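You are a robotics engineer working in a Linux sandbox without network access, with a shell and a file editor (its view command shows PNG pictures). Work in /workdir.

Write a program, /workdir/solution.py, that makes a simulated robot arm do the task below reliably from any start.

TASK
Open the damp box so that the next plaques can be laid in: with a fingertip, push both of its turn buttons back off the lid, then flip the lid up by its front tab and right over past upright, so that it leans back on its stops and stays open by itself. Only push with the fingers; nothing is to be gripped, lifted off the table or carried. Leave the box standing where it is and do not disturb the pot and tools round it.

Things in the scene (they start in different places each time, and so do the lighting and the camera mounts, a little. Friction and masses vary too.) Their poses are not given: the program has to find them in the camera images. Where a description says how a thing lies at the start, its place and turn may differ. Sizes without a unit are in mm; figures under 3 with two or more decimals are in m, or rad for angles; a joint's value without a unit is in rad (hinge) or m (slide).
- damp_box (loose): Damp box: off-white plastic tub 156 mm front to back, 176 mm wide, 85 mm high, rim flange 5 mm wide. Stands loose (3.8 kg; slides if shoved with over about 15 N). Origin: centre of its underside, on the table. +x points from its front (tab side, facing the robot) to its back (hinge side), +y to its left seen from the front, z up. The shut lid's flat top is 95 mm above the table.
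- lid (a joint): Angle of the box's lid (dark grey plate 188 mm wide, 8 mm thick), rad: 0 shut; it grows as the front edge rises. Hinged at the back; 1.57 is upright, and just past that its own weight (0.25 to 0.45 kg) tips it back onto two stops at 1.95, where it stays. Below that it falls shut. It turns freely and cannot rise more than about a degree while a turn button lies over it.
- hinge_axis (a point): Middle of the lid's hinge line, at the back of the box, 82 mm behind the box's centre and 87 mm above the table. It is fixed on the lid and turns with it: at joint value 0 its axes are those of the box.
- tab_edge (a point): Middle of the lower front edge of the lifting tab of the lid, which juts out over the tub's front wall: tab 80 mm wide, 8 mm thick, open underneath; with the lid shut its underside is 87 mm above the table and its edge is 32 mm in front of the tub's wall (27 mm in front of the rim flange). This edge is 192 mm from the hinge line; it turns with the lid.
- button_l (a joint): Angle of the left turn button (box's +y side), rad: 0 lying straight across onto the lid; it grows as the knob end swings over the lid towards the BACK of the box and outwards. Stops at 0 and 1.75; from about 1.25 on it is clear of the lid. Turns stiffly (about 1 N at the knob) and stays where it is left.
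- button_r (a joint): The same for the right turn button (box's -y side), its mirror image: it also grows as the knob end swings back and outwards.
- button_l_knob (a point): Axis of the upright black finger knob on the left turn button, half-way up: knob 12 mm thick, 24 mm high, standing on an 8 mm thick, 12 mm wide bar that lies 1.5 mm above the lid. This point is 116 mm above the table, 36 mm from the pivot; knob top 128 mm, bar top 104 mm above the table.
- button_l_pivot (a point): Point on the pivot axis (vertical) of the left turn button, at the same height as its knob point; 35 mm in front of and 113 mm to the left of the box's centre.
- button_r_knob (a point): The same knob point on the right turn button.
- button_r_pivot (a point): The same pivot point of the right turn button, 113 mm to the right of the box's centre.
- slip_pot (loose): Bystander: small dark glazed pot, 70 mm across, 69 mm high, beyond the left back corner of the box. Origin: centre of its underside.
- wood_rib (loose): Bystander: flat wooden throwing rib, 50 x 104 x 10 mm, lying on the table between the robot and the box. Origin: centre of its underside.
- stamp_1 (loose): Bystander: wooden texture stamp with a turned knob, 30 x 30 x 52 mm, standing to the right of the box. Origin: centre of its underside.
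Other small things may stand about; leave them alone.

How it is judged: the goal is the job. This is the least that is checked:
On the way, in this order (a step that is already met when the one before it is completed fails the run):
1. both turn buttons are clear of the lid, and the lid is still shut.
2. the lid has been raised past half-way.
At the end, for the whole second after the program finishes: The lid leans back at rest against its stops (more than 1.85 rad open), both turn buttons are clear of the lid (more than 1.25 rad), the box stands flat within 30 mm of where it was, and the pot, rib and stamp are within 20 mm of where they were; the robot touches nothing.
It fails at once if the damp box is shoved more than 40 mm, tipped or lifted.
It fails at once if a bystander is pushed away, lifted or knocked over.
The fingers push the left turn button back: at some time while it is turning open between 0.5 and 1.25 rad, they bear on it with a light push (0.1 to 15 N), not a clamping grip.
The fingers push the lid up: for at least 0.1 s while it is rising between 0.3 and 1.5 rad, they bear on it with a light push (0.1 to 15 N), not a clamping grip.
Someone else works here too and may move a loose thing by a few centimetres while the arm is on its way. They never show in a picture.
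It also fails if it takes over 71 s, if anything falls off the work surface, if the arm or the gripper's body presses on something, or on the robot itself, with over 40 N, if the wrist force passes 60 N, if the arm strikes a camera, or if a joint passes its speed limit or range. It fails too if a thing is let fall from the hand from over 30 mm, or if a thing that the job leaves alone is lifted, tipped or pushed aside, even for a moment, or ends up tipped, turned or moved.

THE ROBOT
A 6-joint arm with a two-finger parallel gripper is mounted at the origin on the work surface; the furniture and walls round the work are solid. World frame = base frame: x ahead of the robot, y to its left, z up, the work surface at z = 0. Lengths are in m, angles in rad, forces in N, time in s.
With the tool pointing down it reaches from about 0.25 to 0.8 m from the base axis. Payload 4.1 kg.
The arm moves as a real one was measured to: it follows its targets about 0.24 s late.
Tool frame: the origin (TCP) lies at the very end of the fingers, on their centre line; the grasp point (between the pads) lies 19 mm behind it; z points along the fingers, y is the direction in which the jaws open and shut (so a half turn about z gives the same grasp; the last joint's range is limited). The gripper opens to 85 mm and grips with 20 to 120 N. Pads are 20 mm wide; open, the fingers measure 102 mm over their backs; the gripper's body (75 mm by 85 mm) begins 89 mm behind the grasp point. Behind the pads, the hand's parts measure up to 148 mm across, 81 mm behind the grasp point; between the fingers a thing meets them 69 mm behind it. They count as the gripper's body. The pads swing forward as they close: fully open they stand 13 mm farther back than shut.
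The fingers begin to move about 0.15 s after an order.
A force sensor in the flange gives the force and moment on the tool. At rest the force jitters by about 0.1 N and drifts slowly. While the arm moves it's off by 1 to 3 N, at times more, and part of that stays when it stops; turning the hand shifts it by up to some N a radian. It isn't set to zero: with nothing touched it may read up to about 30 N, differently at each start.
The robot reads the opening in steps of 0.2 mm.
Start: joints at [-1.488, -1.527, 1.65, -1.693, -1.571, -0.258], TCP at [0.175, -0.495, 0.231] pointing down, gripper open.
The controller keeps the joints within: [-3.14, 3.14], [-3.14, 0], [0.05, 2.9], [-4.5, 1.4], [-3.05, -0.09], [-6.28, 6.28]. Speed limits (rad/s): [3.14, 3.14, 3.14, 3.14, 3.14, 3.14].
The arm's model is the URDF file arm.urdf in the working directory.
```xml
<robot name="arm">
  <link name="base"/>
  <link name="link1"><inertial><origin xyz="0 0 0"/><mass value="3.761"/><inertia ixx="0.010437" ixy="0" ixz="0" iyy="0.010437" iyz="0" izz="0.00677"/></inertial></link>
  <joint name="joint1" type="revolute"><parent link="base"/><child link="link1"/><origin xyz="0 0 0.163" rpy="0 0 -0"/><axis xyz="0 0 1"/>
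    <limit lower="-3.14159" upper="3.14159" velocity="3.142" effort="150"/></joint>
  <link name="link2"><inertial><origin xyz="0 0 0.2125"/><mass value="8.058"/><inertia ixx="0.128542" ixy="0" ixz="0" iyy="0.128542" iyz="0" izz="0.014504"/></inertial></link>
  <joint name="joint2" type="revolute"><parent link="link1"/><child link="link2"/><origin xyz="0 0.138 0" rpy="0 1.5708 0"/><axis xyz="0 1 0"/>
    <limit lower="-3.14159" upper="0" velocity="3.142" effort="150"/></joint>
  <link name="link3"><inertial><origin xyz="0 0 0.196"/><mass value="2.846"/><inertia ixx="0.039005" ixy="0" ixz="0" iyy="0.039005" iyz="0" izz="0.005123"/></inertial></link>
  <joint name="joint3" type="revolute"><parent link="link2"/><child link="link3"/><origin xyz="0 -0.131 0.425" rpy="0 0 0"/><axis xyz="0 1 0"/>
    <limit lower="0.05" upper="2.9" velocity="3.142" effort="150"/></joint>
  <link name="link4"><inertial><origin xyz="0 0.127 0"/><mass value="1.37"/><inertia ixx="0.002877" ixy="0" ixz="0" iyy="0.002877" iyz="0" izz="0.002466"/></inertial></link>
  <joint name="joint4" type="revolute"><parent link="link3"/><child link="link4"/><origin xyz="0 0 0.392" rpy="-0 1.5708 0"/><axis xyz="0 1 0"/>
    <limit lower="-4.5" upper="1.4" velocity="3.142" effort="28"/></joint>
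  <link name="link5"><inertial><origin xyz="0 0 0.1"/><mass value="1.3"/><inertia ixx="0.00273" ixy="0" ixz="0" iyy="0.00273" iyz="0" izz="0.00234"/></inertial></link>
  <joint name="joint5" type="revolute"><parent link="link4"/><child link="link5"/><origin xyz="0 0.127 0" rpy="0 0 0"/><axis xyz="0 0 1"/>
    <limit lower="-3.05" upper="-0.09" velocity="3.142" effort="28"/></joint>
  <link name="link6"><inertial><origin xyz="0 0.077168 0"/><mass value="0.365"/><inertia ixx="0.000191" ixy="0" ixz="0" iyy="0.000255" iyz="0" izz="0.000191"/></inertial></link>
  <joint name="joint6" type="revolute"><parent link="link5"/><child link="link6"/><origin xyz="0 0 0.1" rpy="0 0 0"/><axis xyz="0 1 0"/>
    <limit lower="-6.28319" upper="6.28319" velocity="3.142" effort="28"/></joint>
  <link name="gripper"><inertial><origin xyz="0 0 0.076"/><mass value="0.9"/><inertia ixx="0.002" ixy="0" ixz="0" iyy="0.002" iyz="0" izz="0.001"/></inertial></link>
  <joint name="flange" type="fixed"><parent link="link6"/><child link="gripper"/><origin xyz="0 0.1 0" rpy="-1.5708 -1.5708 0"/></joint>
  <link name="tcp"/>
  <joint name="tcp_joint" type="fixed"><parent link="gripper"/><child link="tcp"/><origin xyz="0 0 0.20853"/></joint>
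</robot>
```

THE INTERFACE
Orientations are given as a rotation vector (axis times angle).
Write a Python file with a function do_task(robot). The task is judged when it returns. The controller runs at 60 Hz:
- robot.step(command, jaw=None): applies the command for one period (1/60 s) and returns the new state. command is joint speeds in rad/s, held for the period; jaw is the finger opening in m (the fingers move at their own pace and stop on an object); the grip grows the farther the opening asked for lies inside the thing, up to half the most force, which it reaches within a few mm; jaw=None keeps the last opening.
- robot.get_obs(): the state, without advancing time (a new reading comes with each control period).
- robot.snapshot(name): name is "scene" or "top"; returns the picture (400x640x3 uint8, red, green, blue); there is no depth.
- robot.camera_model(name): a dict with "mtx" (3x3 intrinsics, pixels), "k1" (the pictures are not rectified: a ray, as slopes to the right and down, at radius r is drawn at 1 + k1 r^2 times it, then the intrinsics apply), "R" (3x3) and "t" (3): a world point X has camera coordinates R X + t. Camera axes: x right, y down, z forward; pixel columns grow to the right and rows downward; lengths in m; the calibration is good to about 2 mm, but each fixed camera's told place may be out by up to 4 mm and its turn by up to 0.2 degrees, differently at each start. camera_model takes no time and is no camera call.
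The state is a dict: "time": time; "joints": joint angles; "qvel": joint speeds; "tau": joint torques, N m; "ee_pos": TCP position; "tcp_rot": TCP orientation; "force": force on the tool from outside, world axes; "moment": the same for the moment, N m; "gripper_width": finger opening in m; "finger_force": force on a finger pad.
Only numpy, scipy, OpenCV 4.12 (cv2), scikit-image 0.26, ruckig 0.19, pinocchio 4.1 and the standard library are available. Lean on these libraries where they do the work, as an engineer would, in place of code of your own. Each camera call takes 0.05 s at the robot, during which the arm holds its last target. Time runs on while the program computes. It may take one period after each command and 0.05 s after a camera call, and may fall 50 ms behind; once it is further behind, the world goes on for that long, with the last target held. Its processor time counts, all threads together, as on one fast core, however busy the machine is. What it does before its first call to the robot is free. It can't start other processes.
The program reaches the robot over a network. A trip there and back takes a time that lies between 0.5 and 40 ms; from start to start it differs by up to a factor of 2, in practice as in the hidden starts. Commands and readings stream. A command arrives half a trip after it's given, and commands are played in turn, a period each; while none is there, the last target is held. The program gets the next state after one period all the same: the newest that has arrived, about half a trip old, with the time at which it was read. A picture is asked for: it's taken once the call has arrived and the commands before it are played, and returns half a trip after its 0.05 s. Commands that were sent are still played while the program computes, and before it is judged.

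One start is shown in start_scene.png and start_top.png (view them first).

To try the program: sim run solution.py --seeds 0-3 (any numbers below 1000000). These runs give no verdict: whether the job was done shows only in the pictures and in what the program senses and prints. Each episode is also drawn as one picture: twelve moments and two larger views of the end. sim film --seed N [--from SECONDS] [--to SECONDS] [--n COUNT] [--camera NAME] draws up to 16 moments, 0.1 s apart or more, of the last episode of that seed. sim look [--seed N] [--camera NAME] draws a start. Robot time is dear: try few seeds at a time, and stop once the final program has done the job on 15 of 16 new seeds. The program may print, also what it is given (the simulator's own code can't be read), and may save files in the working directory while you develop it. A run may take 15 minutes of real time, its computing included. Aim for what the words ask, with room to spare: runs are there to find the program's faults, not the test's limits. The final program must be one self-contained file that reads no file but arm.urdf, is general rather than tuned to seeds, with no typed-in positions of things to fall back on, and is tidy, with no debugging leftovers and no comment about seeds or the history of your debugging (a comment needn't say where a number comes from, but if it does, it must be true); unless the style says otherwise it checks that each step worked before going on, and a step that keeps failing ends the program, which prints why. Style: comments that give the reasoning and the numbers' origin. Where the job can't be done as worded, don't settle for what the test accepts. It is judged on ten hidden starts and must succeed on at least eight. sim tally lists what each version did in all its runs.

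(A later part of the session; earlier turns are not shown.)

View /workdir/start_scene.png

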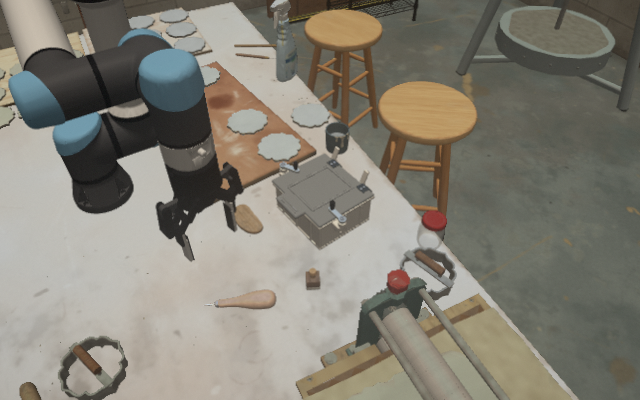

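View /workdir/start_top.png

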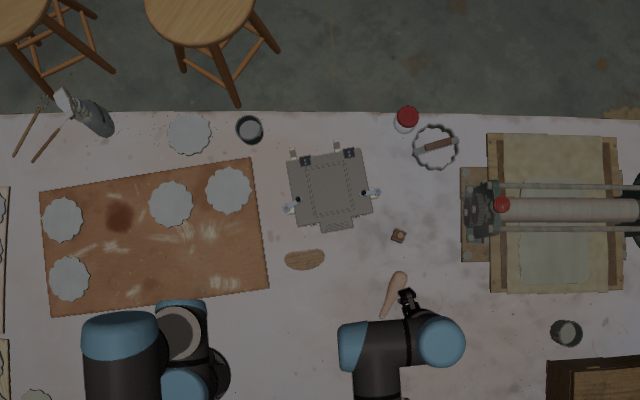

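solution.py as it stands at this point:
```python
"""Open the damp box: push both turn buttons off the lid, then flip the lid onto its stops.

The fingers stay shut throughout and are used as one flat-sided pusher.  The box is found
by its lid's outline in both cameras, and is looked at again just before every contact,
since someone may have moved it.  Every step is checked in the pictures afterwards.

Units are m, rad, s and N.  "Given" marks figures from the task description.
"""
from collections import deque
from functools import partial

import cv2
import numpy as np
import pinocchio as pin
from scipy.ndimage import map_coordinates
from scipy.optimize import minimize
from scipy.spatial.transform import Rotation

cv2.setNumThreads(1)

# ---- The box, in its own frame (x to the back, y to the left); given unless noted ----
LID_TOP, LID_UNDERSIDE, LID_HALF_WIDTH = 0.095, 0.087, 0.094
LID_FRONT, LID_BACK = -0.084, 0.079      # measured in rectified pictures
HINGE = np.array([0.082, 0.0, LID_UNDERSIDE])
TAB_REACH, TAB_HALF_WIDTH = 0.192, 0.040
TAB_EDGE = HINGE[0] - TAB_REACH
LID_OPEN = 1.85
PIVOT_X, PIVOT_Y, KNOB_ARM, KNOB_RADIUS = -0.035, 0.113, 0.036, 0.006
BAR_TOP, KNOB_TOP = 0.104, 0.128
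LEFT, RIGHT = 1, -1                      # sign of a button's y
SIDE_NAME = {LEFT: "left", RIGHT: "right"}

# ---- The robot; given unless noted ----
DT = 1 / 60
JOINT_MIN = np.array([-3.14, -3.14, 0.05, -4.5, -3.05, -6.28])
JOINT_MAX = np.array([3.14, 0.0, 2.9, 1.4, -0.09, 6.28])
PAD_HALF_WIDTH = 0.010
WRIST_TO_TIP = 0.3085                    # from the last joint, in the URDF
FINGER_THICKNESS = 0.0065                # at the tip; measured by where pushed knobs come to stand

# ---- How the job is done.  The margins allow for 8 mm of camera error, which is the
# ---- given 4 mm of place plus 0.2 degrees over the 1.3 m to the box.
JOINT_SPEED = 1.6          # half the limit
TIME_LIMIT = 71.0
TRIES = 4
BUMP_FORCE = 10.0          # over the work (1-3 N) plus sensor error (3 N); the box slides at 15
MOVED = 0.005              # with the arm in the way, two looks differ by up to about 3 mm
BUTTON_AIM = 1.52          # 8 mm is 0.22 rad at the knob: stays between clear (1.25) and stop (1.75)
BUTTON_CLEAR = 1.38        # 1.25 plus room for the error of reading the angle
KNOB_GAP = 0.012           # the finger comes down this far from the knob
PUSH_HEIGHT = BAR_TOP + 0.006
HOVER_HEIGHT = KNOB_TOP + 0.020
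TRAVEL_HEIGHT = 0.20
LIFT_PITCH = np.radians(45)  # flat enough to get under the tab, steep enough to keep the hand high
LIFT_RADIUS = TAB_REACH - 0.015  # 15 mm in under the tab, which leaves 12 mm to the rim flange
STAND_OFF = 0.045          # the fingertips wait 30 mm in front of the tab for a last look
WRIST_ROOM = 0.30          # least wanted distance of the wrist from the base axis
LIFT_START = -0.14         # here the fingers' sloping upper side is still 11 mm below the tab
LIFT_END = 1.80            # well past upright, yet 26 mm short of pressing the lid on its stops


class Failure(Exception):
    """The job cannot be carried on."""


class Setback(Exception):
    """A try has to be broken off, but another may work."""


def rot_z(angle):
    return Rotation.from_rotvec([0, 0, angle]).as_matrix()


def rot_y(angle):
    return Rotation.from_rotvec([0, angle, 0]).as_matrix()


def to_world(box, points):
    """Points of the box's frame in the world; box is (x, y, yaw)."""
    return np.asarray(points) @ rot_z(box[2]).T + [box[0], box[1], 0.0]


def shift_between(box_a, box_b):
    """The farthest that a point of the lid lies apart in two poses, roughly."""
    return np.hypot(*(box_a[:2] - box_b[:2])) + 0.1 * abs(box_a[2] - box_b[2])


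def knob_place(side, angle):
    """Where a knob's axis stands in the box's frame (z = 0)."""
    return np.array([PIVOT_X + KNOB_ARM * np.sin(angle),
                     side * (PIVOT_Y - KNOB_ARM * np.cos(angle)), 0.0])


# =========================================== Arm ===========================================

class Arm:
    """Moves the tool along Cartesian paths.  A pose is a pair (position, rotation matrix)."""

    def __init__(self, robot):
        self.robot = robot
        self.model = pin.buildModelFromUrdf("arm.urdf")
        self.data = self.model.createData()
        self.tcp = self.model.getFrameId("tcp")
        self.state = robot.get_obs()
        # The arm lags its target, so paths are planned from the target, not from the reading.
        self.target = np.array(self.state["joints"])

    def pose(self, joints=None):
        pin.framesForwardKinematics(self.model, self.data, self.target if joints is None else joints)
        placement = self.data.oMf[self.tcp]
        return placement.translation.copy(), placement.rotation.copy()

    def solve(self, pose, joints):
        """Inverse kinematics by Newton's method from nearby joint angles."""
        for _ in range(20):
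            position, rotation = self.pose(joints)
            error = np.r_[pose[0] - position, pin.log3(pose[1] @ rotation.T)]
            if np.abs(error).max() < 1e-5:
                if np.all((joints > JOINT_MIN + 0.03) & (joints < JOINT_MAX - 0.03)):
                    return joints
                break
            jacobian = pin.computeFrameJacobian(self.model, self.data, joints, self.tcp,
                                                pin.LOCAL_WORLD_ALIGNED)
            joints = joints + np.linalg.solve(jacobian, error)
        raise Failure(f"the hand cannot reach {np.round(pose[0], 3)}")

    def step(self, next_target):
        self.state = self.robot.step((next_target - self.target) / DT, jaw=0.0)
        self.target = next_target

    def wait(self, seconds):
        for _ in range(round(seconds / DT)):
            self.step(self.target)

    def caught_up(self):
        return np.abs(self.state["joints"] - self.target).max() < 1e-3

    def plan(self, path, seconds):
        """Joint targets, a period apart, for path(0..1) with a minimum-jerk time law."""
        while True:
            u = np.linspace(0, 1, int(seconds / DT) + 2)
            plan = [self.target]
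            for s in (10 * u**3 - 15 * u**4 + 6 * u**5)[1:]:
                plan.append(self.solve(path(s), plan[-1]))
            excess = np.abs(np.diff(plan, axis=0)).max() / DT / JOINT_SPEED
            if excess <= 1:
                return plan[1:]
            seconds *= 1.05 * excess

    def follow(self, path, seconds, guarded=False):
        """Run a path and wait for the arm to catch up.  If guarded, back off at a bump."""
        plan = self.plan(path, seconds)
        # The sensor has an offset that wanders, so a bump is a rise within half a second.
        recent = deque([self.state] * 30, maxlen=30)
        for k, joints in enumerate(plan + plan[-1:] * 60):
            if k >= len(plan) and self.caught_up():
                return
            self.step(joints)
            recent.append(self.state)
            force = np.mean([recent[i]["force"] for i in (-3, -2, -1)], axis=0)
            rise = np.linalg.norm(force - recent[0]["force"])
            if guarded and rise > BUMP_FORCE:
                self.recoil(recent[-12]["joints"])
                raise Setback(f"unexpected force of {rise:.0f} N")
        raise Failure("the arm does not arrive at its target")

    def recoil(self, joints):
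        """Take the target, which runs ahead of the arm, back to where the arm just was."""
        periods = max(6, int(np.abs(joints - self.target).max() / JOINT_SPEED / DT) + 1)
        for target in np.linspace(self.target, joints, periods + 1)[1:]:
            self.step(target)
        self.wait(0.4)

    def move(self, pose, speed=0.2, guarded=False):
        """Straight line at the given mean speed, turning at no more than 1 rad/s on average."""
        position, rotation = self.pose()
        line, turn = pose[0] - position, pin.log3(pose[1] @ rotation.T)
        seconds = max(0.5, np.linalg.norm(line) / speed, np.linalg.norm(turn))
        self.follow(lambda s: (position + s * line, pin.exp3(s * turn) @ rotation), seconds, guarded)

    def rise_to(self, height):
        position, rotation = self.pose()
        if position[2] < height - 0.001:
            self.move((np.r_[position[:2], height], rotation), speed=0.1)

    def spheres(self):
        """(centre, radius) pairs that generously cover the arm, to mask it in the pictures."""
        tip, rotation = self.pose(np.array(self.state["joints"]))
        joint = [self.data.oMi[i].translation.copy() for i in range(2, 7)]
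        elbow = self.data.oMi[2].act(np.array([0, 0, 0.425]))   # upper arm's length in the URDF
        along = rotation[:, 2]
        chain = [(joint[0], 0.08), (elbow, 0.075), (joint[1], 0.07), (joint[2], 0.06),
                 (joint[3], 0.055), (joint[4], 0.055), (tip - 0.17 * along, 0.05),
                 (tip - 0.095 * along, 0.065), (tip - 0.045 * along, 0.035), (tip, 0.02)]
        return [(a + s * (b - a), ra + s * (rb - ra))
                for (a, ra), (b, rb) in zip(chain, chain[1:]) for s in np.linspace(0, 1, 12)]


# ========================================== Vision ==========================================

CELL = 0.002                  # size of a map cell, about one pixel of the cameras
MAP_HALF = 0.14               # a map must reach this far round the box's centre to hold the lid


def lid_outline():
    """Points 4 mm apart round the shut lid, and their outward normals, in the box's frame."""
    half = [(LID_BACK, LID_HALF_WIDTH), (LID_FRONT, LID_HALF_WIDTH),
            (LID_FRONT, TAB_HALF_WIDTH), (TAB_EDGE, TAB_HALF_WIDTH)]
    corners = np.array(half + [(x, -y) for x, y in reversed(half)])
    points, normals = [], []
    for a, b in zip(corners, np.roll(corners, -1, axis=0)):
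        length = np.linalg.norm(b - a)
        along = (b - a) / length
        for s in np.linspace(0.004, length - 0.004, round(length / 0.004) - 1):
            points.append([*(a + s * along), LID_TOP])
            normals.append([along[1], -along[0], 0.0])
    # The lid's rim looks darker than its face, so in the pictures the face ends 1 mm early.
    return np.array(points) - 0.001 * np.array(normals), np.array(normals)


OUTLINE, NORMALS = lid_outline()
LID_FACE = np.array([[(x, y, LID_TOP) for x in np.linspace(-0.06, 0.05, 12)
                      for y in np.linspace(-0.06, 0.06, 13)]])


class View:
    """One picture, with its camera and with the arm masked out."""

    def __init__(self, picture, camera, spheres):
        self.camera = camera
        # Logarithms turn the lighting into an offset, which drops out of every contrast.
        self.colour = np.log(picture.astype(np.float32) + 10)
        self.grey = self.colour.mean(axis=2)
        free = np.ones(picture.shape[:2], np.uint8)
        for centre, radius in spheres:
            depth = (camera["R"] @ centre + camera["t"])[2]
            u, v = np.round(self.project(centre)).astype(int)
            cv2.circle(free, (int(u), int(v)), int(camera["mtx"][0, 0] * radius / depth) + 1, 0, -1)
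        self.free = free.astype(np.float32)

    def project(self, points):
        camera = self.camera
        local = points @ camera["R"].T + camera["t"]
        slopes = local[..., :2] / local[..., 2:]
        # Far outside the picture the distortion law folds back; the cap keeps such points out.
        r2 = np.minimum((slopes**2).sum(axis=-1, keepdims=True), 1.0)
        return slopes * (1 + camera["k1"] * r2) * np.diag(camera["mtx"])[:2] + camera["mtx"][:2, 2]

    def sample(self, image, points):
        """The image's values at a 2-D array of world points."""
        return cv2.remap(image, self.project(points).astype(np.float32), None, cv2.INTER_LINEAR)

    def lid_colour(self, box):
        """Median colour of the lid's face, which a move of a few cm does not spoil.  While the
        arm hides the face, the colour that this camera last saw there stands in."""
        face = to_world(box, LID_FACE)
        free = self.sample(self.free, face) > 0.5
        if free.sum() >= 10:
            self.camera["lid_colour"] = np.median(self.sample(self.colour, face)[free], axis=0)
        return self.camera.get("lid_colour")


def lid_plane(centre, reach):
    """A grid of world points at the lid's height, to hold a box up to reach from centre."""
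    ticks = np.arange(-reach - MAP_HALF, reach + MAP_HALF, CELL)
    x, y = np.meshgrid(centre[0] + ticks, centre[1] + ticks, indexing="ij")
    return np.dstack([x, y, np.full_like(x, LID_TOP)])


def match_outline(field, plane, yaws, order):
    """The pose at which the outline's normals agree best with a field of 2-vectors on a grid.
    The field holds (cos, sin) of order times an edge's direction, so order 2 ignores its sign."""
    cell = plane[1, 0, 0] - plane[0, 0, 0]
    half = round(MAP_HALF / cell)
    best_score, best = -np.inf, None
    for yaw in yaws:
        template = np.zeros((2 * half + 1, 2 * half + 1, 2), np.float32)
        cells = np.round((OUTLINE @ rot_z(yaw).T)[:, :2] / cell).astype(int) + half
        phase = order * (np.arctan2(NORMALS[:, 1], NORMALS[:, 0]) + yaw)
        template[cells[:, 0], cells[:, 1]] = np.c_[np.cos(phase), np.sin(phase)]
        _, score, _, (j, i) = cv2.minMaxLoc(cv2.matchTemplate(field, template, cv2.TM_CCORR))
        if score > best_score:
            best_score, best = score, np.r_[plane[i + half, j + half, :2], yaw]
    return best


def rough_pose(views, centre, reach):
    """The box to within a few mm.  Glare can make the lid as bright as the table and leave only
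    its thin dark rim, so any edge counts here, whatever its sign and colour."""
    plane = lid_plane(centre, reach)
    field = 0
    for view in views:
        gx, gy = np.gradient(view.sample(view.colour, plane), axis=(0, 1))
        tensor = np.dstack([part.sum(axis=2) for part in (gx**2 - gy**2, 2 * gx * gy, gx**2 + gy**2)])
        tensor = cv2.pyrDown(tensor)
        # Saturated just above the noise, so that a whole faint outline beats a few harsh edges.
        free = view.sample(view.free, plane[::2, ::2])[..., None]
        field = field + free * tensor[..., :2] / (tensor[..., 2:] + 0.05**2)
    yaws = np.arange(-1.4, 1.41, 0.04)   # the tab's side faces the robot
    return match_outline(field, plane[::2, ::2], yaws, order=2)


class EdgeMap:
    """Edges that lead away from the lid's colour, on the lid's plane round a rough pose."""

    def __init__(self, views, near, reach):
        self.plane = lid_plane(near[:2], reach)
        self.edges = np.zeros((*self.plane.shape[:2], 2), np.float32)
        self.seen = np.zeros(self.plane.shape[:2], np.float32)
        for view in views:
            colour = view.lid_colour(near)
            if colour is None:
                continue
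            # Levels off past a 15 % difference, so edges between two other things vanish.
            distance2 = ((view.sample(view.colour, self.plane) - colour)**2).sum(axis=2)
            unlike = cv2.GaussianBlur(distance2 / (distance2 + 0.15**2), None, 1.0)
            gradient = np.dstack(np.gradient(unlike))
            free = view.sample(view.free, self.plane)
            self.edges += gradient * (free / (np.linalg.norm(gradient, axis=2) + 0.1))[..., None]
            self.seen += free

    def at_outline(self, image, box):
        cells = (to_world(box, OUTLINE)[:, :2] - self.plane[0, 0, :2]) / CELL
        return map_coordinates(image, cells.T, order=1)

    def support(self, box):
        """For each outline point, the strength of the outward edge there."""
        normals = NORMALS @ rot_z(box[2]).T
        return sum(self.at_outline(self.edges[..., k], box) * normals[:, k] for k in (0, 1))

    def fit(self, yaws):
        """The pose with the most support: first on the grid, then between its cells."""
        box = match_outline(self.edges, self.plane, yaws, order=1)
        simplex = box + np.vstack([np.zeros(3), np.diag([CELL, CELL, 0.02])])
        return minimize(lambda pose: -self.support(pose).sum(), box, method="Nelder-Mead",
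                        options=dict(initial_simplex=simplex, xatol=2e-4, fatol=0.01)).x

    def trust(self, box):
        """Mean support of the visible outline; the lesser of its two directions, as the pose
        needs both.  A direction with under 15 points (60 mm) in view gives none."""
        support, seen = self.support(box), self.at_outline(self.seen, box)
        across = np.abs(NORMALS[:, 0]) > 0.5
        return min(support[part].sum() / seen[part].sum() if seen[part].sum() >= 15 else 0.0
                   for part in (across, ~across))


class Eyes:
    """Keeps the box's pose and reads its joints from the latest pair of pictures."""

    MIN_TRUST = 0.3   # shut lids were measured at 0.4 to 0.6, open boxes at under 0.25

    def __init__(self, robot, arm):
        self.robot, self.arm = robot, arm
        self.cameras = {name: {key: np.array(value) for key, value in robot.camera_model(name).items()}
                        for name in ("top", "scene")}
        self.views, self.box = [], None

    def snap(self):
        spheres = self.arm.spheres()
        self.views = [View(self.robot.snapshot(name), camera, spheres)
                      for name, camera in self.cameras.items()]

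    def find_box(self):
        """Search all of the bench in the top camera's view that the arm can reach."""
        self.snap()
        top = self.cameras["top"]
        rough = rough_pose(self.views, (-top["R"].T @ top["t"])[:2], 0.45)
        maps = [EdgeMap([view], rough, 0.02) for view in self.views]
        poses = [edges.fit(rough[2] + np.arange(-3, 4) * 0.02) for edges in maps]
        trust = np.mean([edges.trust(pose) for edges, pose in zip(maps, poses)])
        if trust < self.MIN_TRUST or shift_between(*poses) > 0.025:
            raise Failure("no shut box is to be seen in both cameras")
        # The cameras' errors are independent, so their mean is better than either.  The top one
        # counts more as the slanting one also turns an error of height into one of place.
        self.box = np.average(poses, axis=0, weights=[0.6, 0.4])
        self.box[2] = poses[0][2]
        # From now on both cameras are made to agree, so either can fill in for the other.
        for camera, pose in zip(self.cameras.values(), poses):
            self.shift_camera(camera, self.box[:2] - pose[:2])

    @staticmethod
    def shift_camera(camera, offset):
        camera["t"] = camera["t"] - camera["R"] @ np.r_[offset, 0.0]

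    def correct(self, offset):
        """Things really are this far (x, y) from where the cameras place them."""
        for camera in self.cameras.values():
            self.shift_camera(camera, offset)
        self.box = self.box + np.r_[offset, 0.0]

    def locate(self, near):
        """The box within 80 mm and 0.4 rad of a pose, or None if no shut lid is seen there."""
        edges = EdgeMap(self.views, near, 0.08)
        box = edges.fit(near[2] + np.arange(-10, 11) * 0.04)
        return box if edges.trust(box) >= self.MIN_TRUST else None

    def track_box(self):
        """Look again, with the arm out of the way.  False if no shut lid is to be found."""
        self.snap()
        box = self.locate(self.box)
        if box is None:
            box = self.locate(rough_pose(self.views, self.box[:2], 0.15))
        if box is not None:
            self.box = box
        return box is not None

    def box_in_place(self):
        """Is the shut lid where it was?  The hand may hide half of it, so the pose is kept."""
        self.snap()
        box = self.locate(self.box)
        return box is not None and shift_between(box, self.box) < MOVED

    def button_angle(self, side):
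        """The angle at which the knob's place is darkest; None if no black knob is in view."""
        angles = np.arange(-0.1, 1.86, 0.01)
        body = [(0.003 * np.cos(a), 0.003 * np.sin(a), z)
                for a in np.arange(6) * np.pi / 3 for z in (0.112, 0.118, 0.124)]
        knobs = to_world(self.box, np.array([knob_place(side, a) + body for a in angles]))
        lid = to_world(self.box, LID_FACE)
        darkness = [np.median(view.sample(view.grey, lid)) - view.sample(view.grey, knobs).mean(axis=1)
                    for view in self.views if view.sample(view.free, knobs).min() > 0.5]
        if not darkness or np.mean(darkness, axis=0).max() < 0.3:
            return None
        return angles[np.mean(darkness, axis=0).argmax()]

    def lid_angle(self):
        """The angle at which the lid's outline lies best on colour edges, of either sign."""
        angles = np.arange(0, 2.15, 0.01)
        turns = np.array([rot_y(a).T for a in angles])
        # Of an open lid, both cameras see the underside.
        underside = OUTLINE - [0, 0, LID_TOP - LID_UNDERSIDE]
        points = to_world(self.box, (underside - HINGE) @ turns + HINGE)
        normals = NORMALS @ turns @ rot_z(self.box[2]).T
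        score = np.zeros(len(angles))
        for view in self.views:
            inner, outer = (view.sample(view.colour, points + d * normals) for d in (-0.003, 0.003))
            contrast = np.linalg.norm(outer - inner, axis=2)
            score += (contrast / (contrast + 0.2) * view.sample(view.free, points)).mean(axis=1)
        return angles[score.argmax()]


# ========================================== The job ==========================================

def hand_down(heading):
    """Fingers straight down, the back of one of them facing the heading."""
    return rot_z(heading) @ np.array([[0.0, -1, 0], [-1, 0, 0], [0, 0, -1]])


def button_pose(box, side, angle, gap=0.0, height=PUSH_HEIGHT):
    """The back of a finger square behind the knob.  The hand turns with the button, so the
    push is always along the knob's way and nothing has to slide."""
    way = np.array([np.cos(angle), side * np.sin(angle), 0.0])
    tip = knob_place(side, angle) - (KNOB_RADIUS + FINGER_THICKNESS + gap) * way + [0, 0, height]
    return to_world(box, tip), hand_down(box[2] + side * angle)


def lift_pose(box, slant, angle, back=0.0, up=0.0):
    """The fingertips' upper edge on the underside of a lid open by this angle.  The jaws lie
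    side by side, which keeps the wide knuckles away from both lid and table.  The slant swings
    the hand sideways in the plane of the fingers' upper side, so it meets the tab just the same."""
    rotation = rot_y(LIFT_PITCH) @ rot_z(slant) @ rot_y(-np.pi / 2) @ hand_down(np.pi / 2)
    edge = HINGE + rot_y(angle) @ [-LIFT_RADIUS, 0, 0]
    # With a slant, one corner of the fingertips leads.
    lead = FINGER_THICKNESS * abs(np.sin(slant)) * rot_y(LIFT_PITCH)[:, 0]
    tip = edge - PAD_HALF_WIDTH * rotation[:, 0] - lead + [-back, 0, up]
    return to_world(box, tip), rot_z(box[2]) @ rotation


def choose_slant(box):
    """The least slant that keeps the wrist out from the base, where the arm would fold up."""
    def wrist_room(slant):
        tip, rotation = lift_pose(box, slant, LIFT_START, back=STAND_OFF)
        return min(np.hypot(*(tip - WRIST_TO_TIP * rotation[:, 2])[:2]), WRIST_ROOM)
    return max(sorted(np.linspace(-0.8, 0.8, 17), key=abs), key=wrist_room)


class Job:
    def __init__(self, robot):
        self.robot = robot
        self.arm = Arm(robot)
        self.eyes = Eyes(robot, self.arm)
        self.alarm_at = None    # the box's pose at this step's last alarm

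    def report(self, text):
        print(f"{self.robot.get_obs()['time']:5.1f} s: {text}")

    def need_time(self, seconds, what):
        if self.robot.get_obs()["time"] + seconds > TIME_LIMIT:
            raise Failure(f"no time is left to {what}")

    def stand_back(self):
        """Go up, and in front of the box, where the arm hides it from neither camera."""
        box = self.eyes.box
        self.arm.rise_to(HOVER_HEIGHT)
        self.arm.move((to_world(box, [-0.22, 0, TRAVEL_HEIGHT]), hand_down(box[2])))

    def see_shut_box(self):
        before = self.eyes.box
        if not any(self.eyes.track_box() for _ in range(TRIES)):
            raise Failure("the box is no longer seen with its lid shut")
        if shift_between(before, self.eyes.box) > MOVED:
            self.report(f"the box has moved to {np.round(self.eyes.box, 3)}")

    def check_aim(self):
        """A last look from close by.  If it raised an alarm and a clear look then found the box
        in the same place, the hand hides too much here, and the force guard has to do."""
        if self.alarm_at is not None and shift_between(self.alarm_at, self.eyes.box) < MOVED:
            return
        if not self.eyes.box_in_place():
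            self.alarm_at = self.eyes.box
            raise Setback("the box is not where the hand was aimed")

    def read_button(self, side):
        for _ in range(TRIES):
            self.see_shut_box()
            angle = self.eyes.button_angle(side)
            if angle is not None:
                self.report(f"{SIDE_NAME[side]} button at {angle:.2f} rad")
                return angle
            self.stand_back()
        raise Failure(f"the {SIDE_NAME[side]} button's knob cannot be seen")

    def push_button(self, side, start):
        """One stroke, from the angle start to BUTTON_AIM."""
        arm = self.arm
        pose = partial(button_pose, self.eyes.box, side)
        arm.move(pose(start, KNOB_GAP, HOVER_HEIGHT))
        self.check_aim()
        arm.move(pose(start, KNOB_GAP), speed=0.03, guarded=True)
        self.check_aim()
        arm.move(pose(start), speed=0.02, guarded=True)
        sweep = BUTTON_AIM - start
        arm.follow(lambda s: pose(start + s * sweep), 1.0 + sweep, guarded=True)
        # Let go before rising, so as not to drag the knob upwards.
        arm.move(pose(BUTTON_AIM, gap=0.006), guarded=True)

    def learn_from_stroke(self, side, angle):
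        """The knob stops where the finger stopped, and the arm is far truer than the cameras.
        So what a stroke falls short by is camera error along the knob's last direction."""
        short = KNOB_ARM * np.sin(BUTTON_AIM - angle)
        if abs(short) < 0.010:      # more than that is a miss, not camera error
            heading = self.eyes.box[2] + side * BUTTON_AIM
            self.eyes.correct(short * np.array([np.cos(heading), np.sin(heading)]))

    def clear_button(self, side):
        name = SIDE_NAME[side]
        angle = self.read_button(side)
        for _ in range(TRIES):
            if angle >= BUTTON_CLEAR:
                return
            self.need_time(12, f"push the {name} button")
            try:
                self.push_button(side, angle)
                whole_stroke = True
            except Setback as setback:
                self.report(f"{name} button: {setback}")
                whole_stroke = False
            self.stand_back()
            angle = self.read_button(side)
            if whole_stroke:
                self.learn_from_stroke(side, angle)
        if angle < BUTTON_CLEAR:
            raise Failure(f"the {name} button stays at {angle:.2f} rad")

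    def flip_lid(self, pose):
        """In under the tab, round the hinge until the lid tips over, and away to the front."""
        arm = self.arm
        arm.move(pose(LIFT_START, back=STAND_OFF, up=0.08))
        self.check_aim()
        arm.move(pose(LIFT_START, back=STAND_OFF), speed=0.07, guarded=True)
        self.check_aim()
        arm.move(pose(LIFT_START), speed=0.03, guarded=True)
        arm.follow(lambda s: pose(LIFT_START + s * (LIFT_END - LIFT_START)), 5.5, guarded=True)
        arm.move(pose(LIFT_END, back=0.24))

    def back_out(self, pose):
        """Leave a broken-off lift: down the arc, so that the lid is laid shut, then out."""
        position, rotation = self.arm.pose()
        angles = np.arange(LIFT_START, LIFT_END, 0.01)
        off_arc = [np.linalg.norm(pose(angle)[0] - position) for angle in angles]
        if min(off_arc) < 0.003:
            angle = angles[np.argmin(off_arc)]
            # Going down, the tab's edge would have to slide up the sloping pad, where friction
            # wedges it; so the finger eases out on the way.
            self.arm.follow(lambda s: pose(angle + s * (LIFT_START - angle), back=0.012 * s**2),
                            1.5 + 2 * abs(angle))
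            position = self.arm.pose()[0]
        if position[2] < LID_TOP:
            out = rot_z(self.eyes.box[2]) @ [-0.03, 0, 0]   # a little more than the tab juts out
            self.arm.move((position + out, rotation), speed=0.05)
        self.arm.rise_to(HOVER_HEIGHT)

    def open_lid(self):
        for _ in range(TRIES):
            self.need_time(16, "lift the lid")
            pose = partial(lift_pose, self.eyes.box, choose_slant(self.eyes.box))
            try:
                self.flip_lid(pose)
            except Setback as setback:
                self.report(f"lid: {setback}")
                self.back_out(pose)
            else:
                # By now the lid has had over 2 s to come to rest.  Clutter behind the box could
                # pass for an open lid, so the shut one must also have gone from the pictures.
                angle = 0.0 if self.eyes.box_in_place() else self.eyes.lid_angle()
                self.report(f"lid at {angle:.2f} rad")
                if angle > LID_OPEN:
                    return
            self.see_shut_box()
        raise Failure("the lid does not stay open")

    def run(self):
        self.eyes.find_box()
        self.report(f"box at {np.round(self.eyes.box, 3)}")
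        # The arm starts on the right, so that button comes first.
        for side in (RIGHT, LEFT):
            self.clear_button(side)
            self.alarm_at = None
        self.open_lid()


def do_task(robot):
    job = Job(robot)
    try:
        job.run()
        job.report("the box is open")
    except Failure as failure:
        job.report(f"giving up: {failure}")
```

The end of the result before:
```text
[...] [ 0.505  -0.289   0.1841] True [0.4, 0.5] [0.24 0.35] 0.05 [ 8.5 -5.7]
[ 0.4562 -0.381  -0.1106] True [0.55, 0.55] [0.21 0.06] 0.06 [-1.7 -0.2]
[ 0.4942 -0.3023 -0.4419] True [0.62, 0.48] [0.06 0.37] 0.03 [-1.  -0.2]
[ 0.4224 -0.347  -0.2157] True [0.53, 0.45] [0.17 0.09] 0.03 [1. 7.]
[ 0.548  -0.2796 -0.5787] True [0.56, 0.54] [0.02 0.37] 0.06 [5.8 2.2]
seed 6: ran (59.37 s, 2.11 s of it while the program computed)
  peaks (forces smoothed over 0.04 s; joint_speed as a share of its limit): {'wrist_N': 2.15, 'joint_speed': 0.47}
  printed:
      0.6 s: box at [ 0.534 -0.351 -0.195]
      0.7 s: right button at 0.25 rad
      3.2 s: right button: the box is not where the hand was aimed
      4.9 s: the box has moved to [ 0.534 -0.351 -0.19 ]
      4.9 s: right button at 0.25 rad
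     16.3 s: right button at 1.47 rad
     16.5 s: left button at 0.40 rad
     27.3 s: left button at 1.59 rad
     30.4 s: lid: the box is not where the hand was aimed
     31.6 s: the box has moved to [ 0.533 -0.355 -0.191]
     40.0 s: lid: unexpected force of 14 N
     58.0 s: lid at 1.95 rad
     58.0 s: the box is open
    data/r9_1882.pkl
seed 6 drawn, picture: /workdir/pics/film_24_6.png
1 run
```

```bash
cd /workdir; python - <<'E'
s=open("solution.py").read()
def rep(a,b):
    global s
    assert s.count(a)==1,a
    s=s.replace(a,b)
rep('''"""Search all of the bench in the top camera's view that the arm can reach."""''','''"""Search the bench for 0.45 m round the top camera.  False if no shut box is found."""''')
rep('''            raise Failure("no shut box is to be seen in both cameras")
''','''            return False
''')
rep('''self.box[:2] - pose[:2])
''','''self.box[:2] - pose[:2])
        return True
''')
rep('''        self.eyes.find_box()
''','''        if not any(self.eyes.find_box() for _ in range(TRIES)):
            raise Failure("no shut box is to be seen in both cameras")
''')
rep("JOINT_SPEED = 1.6          # half","JOINT_SPEED = 1.6          # about half")
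rep("MIN_TRUST = 0.3   # shut lids were measured at 0.4 to 0.6, open boxes at under 0.25","MIN_TRUST = 0.3   # shut lids were measured at about 0.4 to 0.6, open boxes at under 0.25")
open("solution.py","w").write(s)
E
sim run solution.py --seeds 100-105
```

```text
seed 100: ran (38.49 s, 0.57 s of it while the program computed)
  peaks (forces smoothed over 0.04 s; joint_speed as a share of its limit): {'wrist_N': 2.05, 'joint_speed': 0.47}
  printed:
      0.6 s: box at [ 0.507 -0.317 -0.671]
      0.7 s: right button at 0.23 rad
     12.9 s: right button at 1.65 rad
     13.0 s: left button at 0.37 rad
     23.7 s: left button at 1.57 rad
     37.2 s: lid at 1.95 rad
     37.2 s: the box is open
seed 101: ran (38.53 s, 0.63 s of it while the program computed)
  peaks (forces smoothed over 0.04 s; joint_speed as a share of its limit): {'wrist_N': 1.96, 'joint_speed': 0.47}
  printed:
      0.6 s: box at [ 0.428 -0.368  0.15 ]
      0.7 s: right button at 0.37 rad
     12.4 s: right button at 1.50 rad
     12.5 s: left button at 0.13 rad
     23.2 s: left button at 1.55 rad
     37.2 s: lid at 1.99 rad
     37.2 s: the box is open
seed 102: ran (39.21 s, 0.59 s of it while the program computed)
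  peaks (forces smoothed over 0.04 s; joint_speed as a share of its limit): {'wrist_N': 2.02, 'joint_speed': 0.47}
  printed:
      0.6 s: box at [ 0.549 -0.27  -0.364]
      0.7 s: right button at 0.20 rad
     12.8 s: right button at 1.49 rad
     12.8 s: left button at 0.27 rad
     23.5 s: left button at 1.59 rad
     37.9 s: lid at 1.95 rad
     37.9 s: the box is open
seed 103: ran (38.17 s, 0.55 s of it while the program computed)
  peaks (forces smoothed over 0.04 s; joint_speed as a share of its limit): {'wrist_N': 2.17, 'joint_speed': 0.47}
  printed:
      0.6 s: box at [ 0.479 -0.399 -0.215]
      0.7 s: right button at 0.05 rad
     12.4 s: right button at 1.45 rad
     12.6 s: left button at 0.36 rad
     23.1 s: left button at 1.51 rad
     36.9 s: lid at 1.95 rad
     36.9 s: the box is open
seed 104: ran (39.03 s, 0.47 s of it while the program computed)
  peaks (forces smoothed over 0.04 s; joint_speed as a share of its limit): {'wrist_N': 2.09, 'joint_speed': 0.47}
  printed:
      0.5 s: box at [ 0.491 -0.314 -0.247]
      0.6 s: right button at 0.28 rad
     12.5 s: right button at 1.60 rad
     12.7 s: left button at 0.15 rad
     23.4 s: left button at 1.50 rad
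     37.7 s: lid at 1.95 rad
     37.7 s: the box is open
seed 105: ran (38.87 s, 0.66 s of it while the program computed)
  peaks (forces smoothed over 0.04 s; joint_speed as a share of its limit): {'wrist_N': 2.04, 'joint_speed': 0.47}
  printed:
      0.5 s: box at [ 0.486 -0.316  0.054]
      0.6 s: right button at 0.05 rad
     12.7 s: right button at 1.39 rad
     12.8 s: left button at 0.13 rad
     23.5 s: left button at 1.54 rad
     37.6 s: lid at 1.94 rad
     37.6 s: the box is open
seed 100 drawn, picture: /workdir/pics/film_30_100.png
seed 101 drawn, picture: /workdir/pics/film_30_101.png
seed 102 drawn, picture: /workdir/pics/film_30_102.png
seed 103 drawn, picture: /workdir/pics/film_30_103.png
seed 104 drawn, picture: /workdir/pics/film_30_104.png
seed 105 drawn, picture: /workdir/pics/film_30_105.png
6 run
```

View /workdir/pics/film_30_100.png

```bash
cd /workdir; sim run solution.py --seeds 106-110
```

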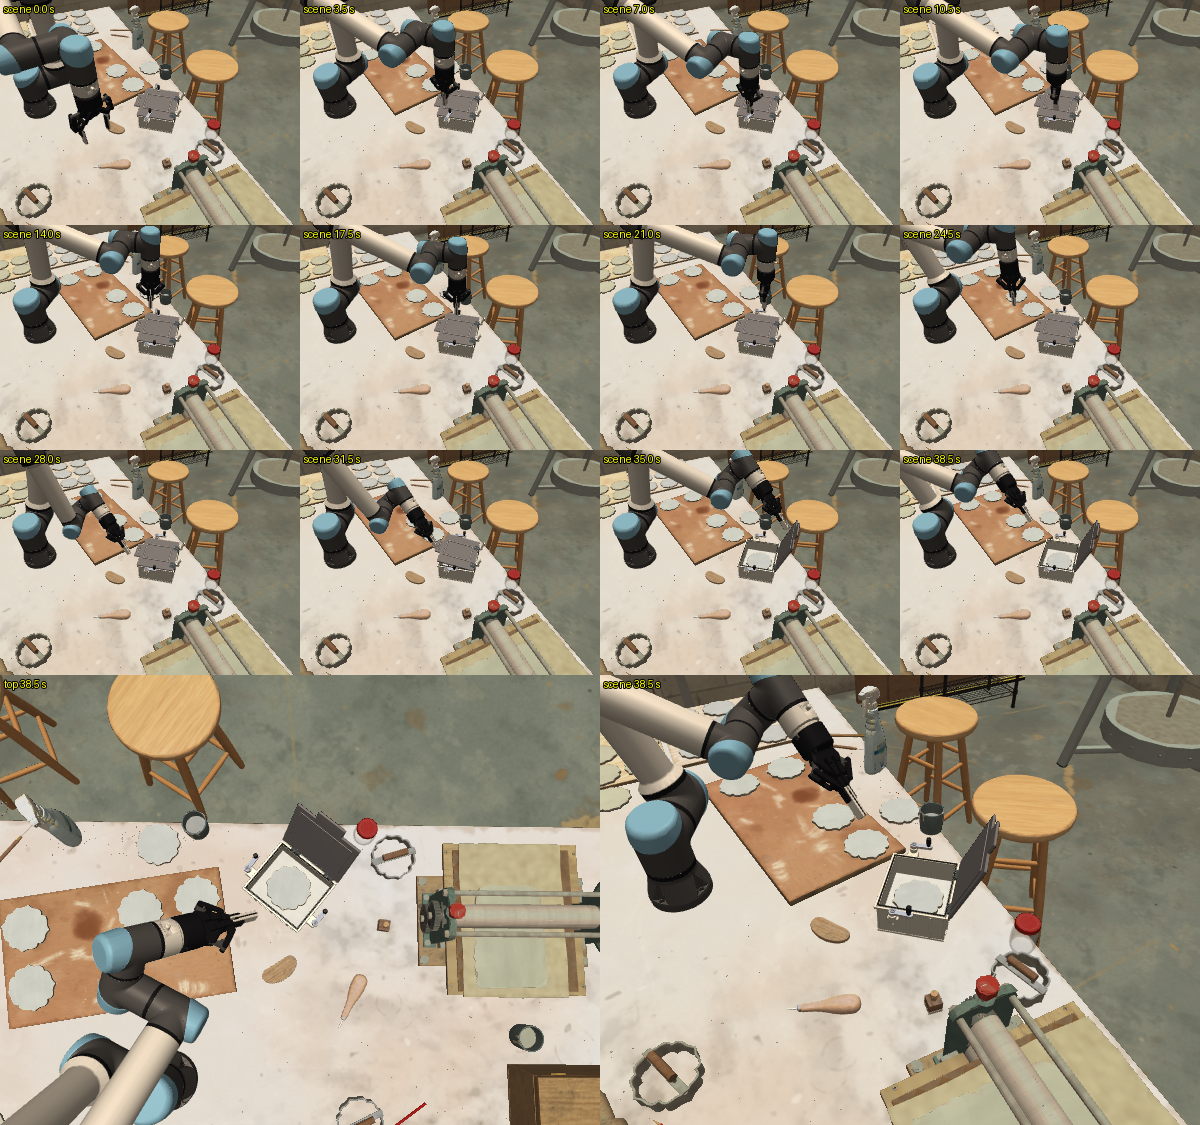

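```text
seed 106: ran (38.73 s, 0.66 s of it while the program computed)
  peaks (forces smoothed over 0.04 s; joint_speed as a share of its limit): {'wrist_N': 2.34, 'joint_speed': 0.47}
  printed:
      0.6 s: box at [ 0.546 -0.295  0.251]
      0.7 s: right button at 0.11 rad
     13.0 s: right button at 1.59 rad
     13.1 s: left button at 0.46 rad
     23.5 s: left button at 1.55 rad
     37.4 s: lid at 2.01 rad
     37.4 s: the box is open
seed 107: ran (38.84 s, 0.72 s of it while the program computed)
  peaks (forces smoothed over 0.04 s; joint_speed as a share of its limit): {'wrist_N': 2.31, 'joint_speed': 0.47}
  printed:
      0.6 s: box at [ 0.523 -0.364  0.264]
      0.7 s: right button at -0.00 rad
     12.9 s: right button at 1.59 rad
     13.0 s: left button at 0.18 rad
     23.7 s: left button at 1.55 rad
     37.5 s: lid at 1.95 rad
     37.5 s: the box is open
seed 108: ran (39.34 s, 0.61 s of it while the program computed)
  peaks (forces smoothed over 0.04 s; joint_speed as a share of its limit): {'wrist_N': 2.03, 'joint_speed': 0.47}
  printed:
      0.6 s: box at [ 0.445 -0.354 -0.39 ]
      0.7 s: right button at 0.02 rad
     12.5 s: right button at 1.63 rad
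     12.6 s: left button at 0.11 rad
     23.4 s: left button at 1.55 rad
     38.0 s: lid at 1.95 rad
     38.0 s: the box is open
seed 109: ran (39.23 s, 0.64 s of it while the program computed)
  peaks (forces smoothed over 0.04 s; joint_speed as a share of its limit): {'wrist_N': 1.78, 'joint_speed': 0.47}
  printed:
      0.6 s: box at [ 0.515 -0.296 -0.339]
      0.7 s: right button at 0.08 rad
     12.7 s: right button at 1.65 rad
     12.8 s: left button at 0.24 rad
     23.4 s: left button at 1.59 rad
     37.9 s: lid at 1.95 rad
     37.9 s: the box is open
seed 110: ran (38.83 s, 0.53 s of it while the program computed)
  peaks (forces smoothed over 0.04 s; joint_speed as a share of its limit): {'wrist_N': 2.28, 'joint_speed': 0.47}
  printed:
      0.5 s: box at [ 0.562 -0.281  0.271]
      0.6 s: right button at 0.35 rad
     12.9 s: right button at 1.53 rad
     13.0 s: left button at 0.10 rad
     23.7 s: left button at 1.55 rad
     37.5 s: lid at 1.95 rad
     37.5 s: the box is open
seed 106 drawn, picture: /workdir/pics/film_35_106.png
seed 107 drawn, picture: /workdir/pics/film_35_107.png
seed 108 drawn, picture: /workdir/pics/film_35_108.png
seed 109 drawn, picture: /workdir/pics/film_35_109.png
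seed 110 drawn, picture: /workdir/pics/film_35_110.png
5 run
```

```bash
cd /workdir; sim run solution.py --seeds 111-115; python - <<'E'
import cv2,glob,numpy as np
T=[]
for s in range(100,116):
    im=cv2.imread(glob.glob(f"pics/film_*_{s}.png")[0])
    a=cv2.resize(im[40:190,95:245],(300,300),interpolation=cv2.INTER_CUBIC); b=im[755:1055,790:1090]
    t=np.hstack([a,b]); cv2.putText(t,str(s),(5,20),0,.7,(0,255,255),2); T.append(t)
T+= [T[0]*0]*2
for k in (0,1): cv2.imwrite(f"pics/m{k}.png",np.vstack([np.hstack(T[i:i+3]) for i in range(9*k,9*k+9,3)]))
E
sim tally
```

View /workdir/pics/m0.png

View /workdir/pics/m1.png

```text
seed 111: ran (38.77 s, 0.64 s of it while the program computed)
  peaks (forces smoothed over 0.04 s; joint_speed as a share of its limit): {'wrist_N': 2.04, 'joint_speed': 0.47}
  printed:
      0.6 s: box at [ 0.502 -0.317 -0.076]
      0.7 s: right button at 0.03 rad
     12.7 s: right button at 1.61 rad
     12.8 s: left button at 0.29 rad
     23.4 s: left button at 1.56 rad
     37.4 s: lid at 1.97 rad
     37.5 s: the box is open
seed 112: ran (39.32 s, 0.62 s of it while the program computed)
  peaks (forces smoothed over 0.04 s; joint_speed as a share of its limit): {'wrist_N': 2.22, 'joint_speed': 0.47}
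  printed:
      0.6 s: box at [ 0.448 -0.333 -0.267]
      0.7 s: right button at 0.20 rad
     12.6 s: right button at 1.49 rad
     12.7 s: left button at 0.05 rad
     23.5 s: left button at 1.58 rad
     38.0 s: lid at 1.95 rad
     38.0 s: the box is open
seed 113: ran (38.83 s, 0.66 s of it while the program computed)
  peaks (forces smoothed over 0.04 s; joint_speed as a share of its limit): {'wrist_N': 1.97, 'joint_speed': 0.47}
  printed:
      0.6 s: box at [ 0.519 -0.322  0.505]
      0.7 s: right button at 0.39 rad
     12.8 s: right button at 1.46 rad
     12.9 s: left button at 0.13 rad
     23.7 s: left button at 1.55 rad
     37.5 s: lid at 1.94 rad
     37.5 s: the box is open
seed 114: ran (38.54 s, 0.76 s of it while the program computed)
  peaks (forces smoothed over 0.04 s; joint_speed as a share of its limit): {'wrist_N': 2.2, 'joint_speed': 0.47}
  printed:
      0.6 s: box at [ 0.454 -0.38   0.025]
      0.7 s: right button at 0.22 rad
     12.5 s: right button at 1.53 rad
     12.6 s: left button at 0.24 rad
     23.2 s: left button at 1.53 rad
     37.2 s: lid at 1.94 rad
     37.2 s: the box is open
seed 115: ran (39.38 s, 0.6 s of it while the program computed)
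  peaks (forces smoothed over 0.04 s; joint_speed as a share of its limit): {'wrist_N': 2.25, 'joint_speed': 0.47}
  printed:
      0.6 s: box at [ 0.463 -0.285 -0.093]
      0.7 s: right button at 0.08 rad
     12.6 s: right button at 1.58 rad
     12.7 s: left button at 0.02 rad
     23.6 s: left button at 1.54 rad
     38.1 s: lid at 1.95 rad
     38.1 s: the box is open
seed 111 drawn, picture: /workdir/pics/film_40_111.png
seed 112 drawn, picture: /workdir/pics/film_40_112.png
seed 113 drawn, picture: /workdir/pics/film_40_113.png
seed 114 drawn, picture: /workdir/pics/film_40_114.png
seed 115 drawn, picture: /workdir/pics/film_40_115.png
5 run
version 1, dev/grab.py: 4 runs, on seeds 0-3; peak wrist force 0 N, highest fall 0 mm, largest shift of a thing to be left alone 0 mm
version 2, dev/grab.py: 10 runs, on seeds 4-13; peak wrist force 0 N, highest fall 0 mm, largest shift of a thing to be left alone 0 mm
version 3, dev/logged.py: 2 runs, on seeds 0-1; peak wrist force 2 N, highest fall 0 mm, largest shift of a thing to be left alone 0 mm
version 4, dev/logged.py: 5 runs, on seeds 9-13; peak wrist force 2 N, highest fall 0 mm, largest shift of a thing to be left alone 0 mm
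version 5, dev/faulty.py: 1 runs, on seeds 4; peak wrist force 1 N, highest fall 0 mm, largest shift of a thing to be left alone 0 mm
version 6, dev/faulty.py: 1 runs, on seeds 4; peak wrist force 12 N, highest fall 0 mm, largest shift of a thing to be left alone 0 mm
version 7, dev/faulty.py: 1 runs, on seeds 6; peak wrist force 2 N, highest fall 0 mm, largest shift of a thing to be left alone 0 mm
version 8, solution.py as it stands: 16 runs, on seeds 100-115; peak wrist force 2 N, highest fall 0 mm, largest shift of a thing to be left alone 0 mm
```

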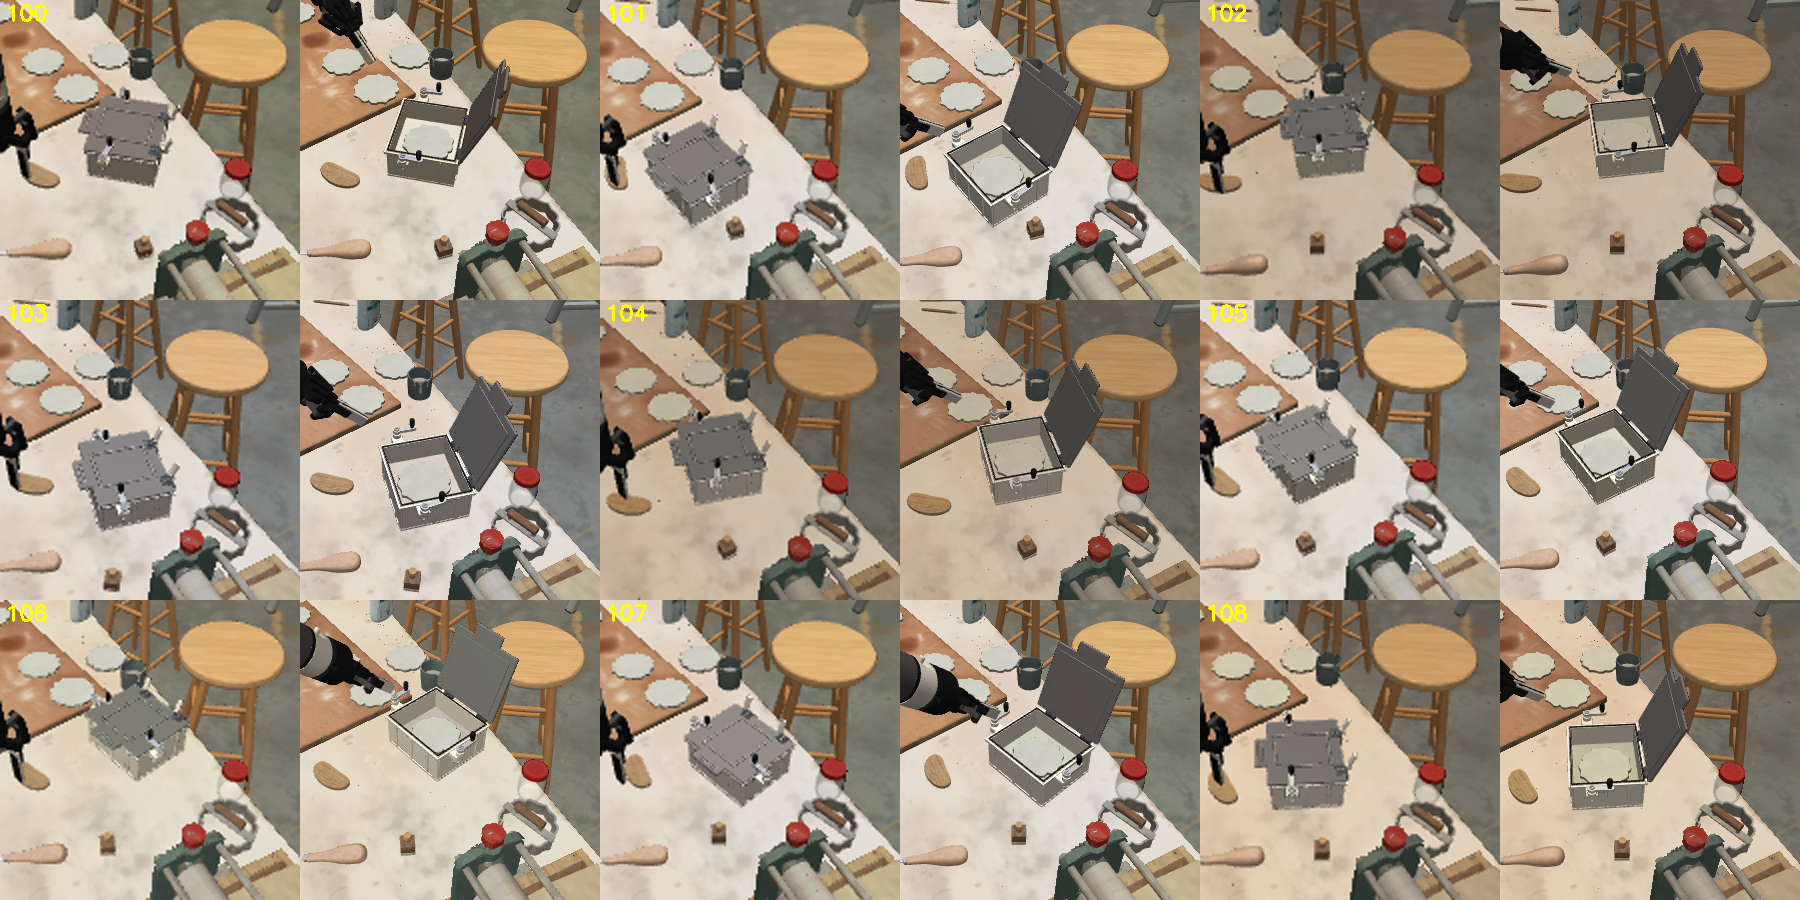

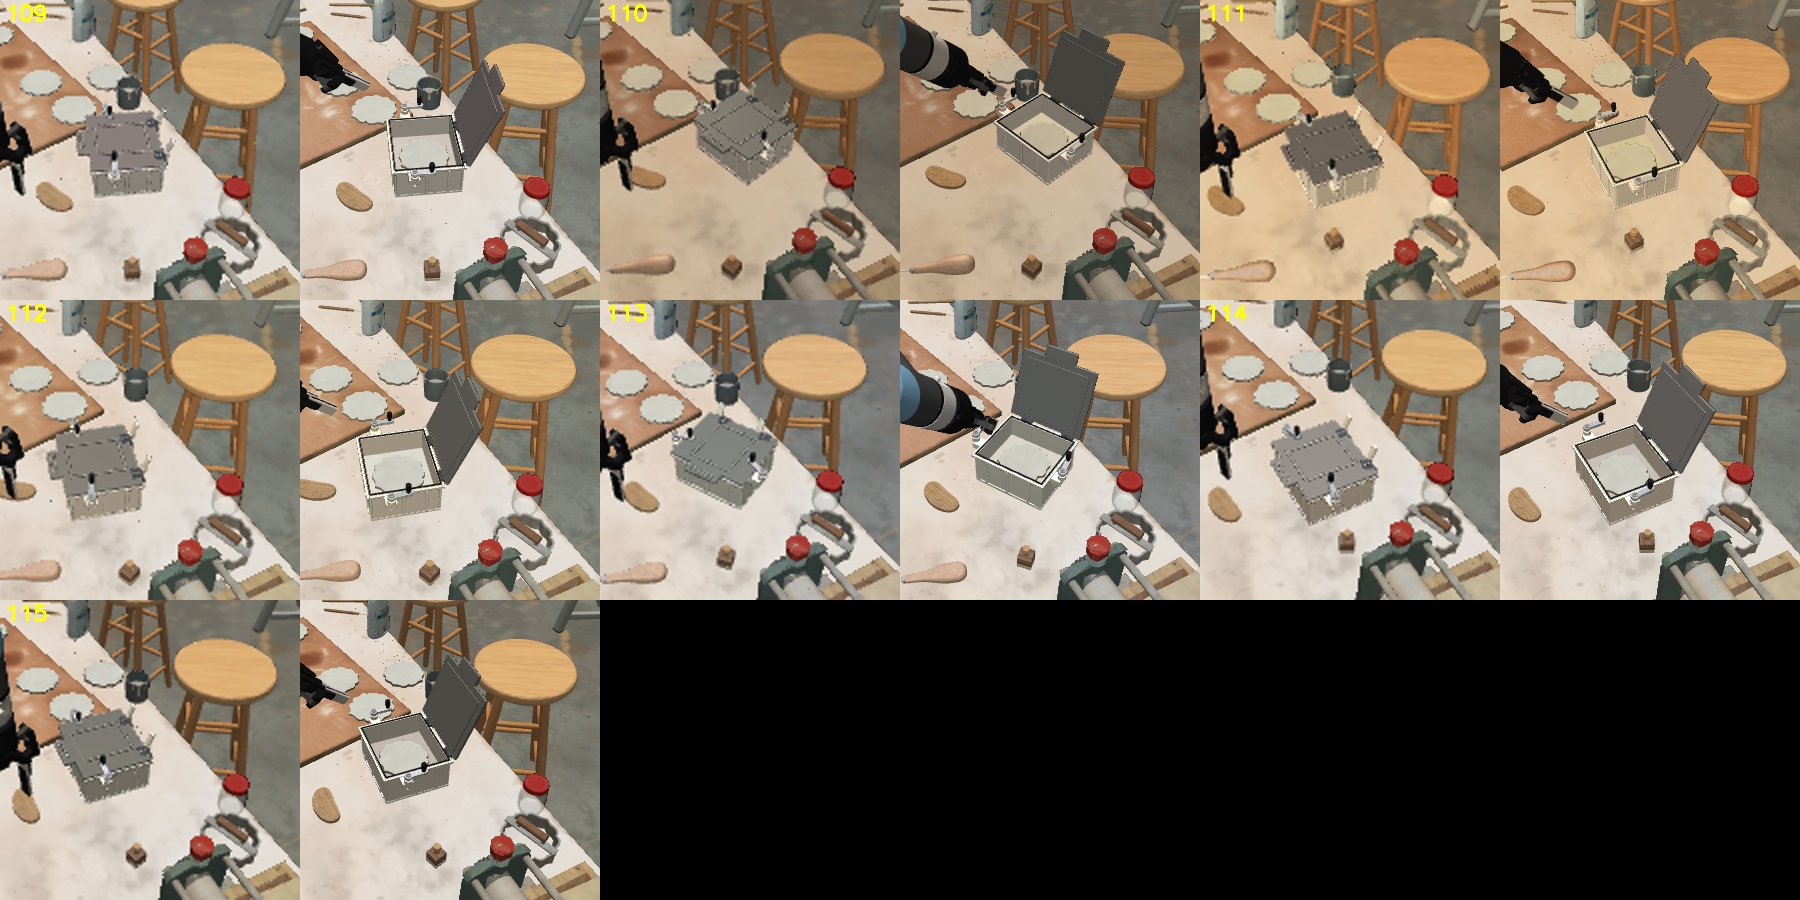

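```bash
cd /workdir; cat > dev/kin2.py <<'E'
exec(open("dev/kin.py").read().split("for b in")[0])
for b in itertools.product((.42,.57),(-.25,-.42),(-.75,.75)):
    r=Fake(d); j=Job(r); j.eyes.box=np.array(b); j.check_aim=lambda:None
    try:
        for s in(-1,1): j.push_button(s,0.1); j.stand_back()
        j.flip_lid(partial(lift_pose,j.eyes.box,choose_slant(j.eyes.box))); m="ok"
    except Failure as f: m=f
    print(b,min(clear(j.arm,q) for q in np.array(r.log)[::15]),m)
E
python dev/kin2.py
```

```text
(0.42, -0.25, -0.75) (0.034, ('fore', 'g')) ok
(0.42, -0.25, 0.75) (0.064, ('fore', 'w3')) ok
(0.42, -0.42, -0.75) (0.061, ('fore', 'w3')) ok
(0.42, -0.42, 0.75) (0.064, ('fore', 'w3')) ok
(0.57, -0.25, -0.75) (0.07, ('fore', 'w3')) ok
(0.57, -0.25, 0.75) (0.063, ('fore', 'w3')) ok
(0.57, -0.42, -0.75) (0.063, ('fore', 'w3')) ok
(0.57, -0.42, 0.75) (0.063, ('fore', 'w3')) ok
```

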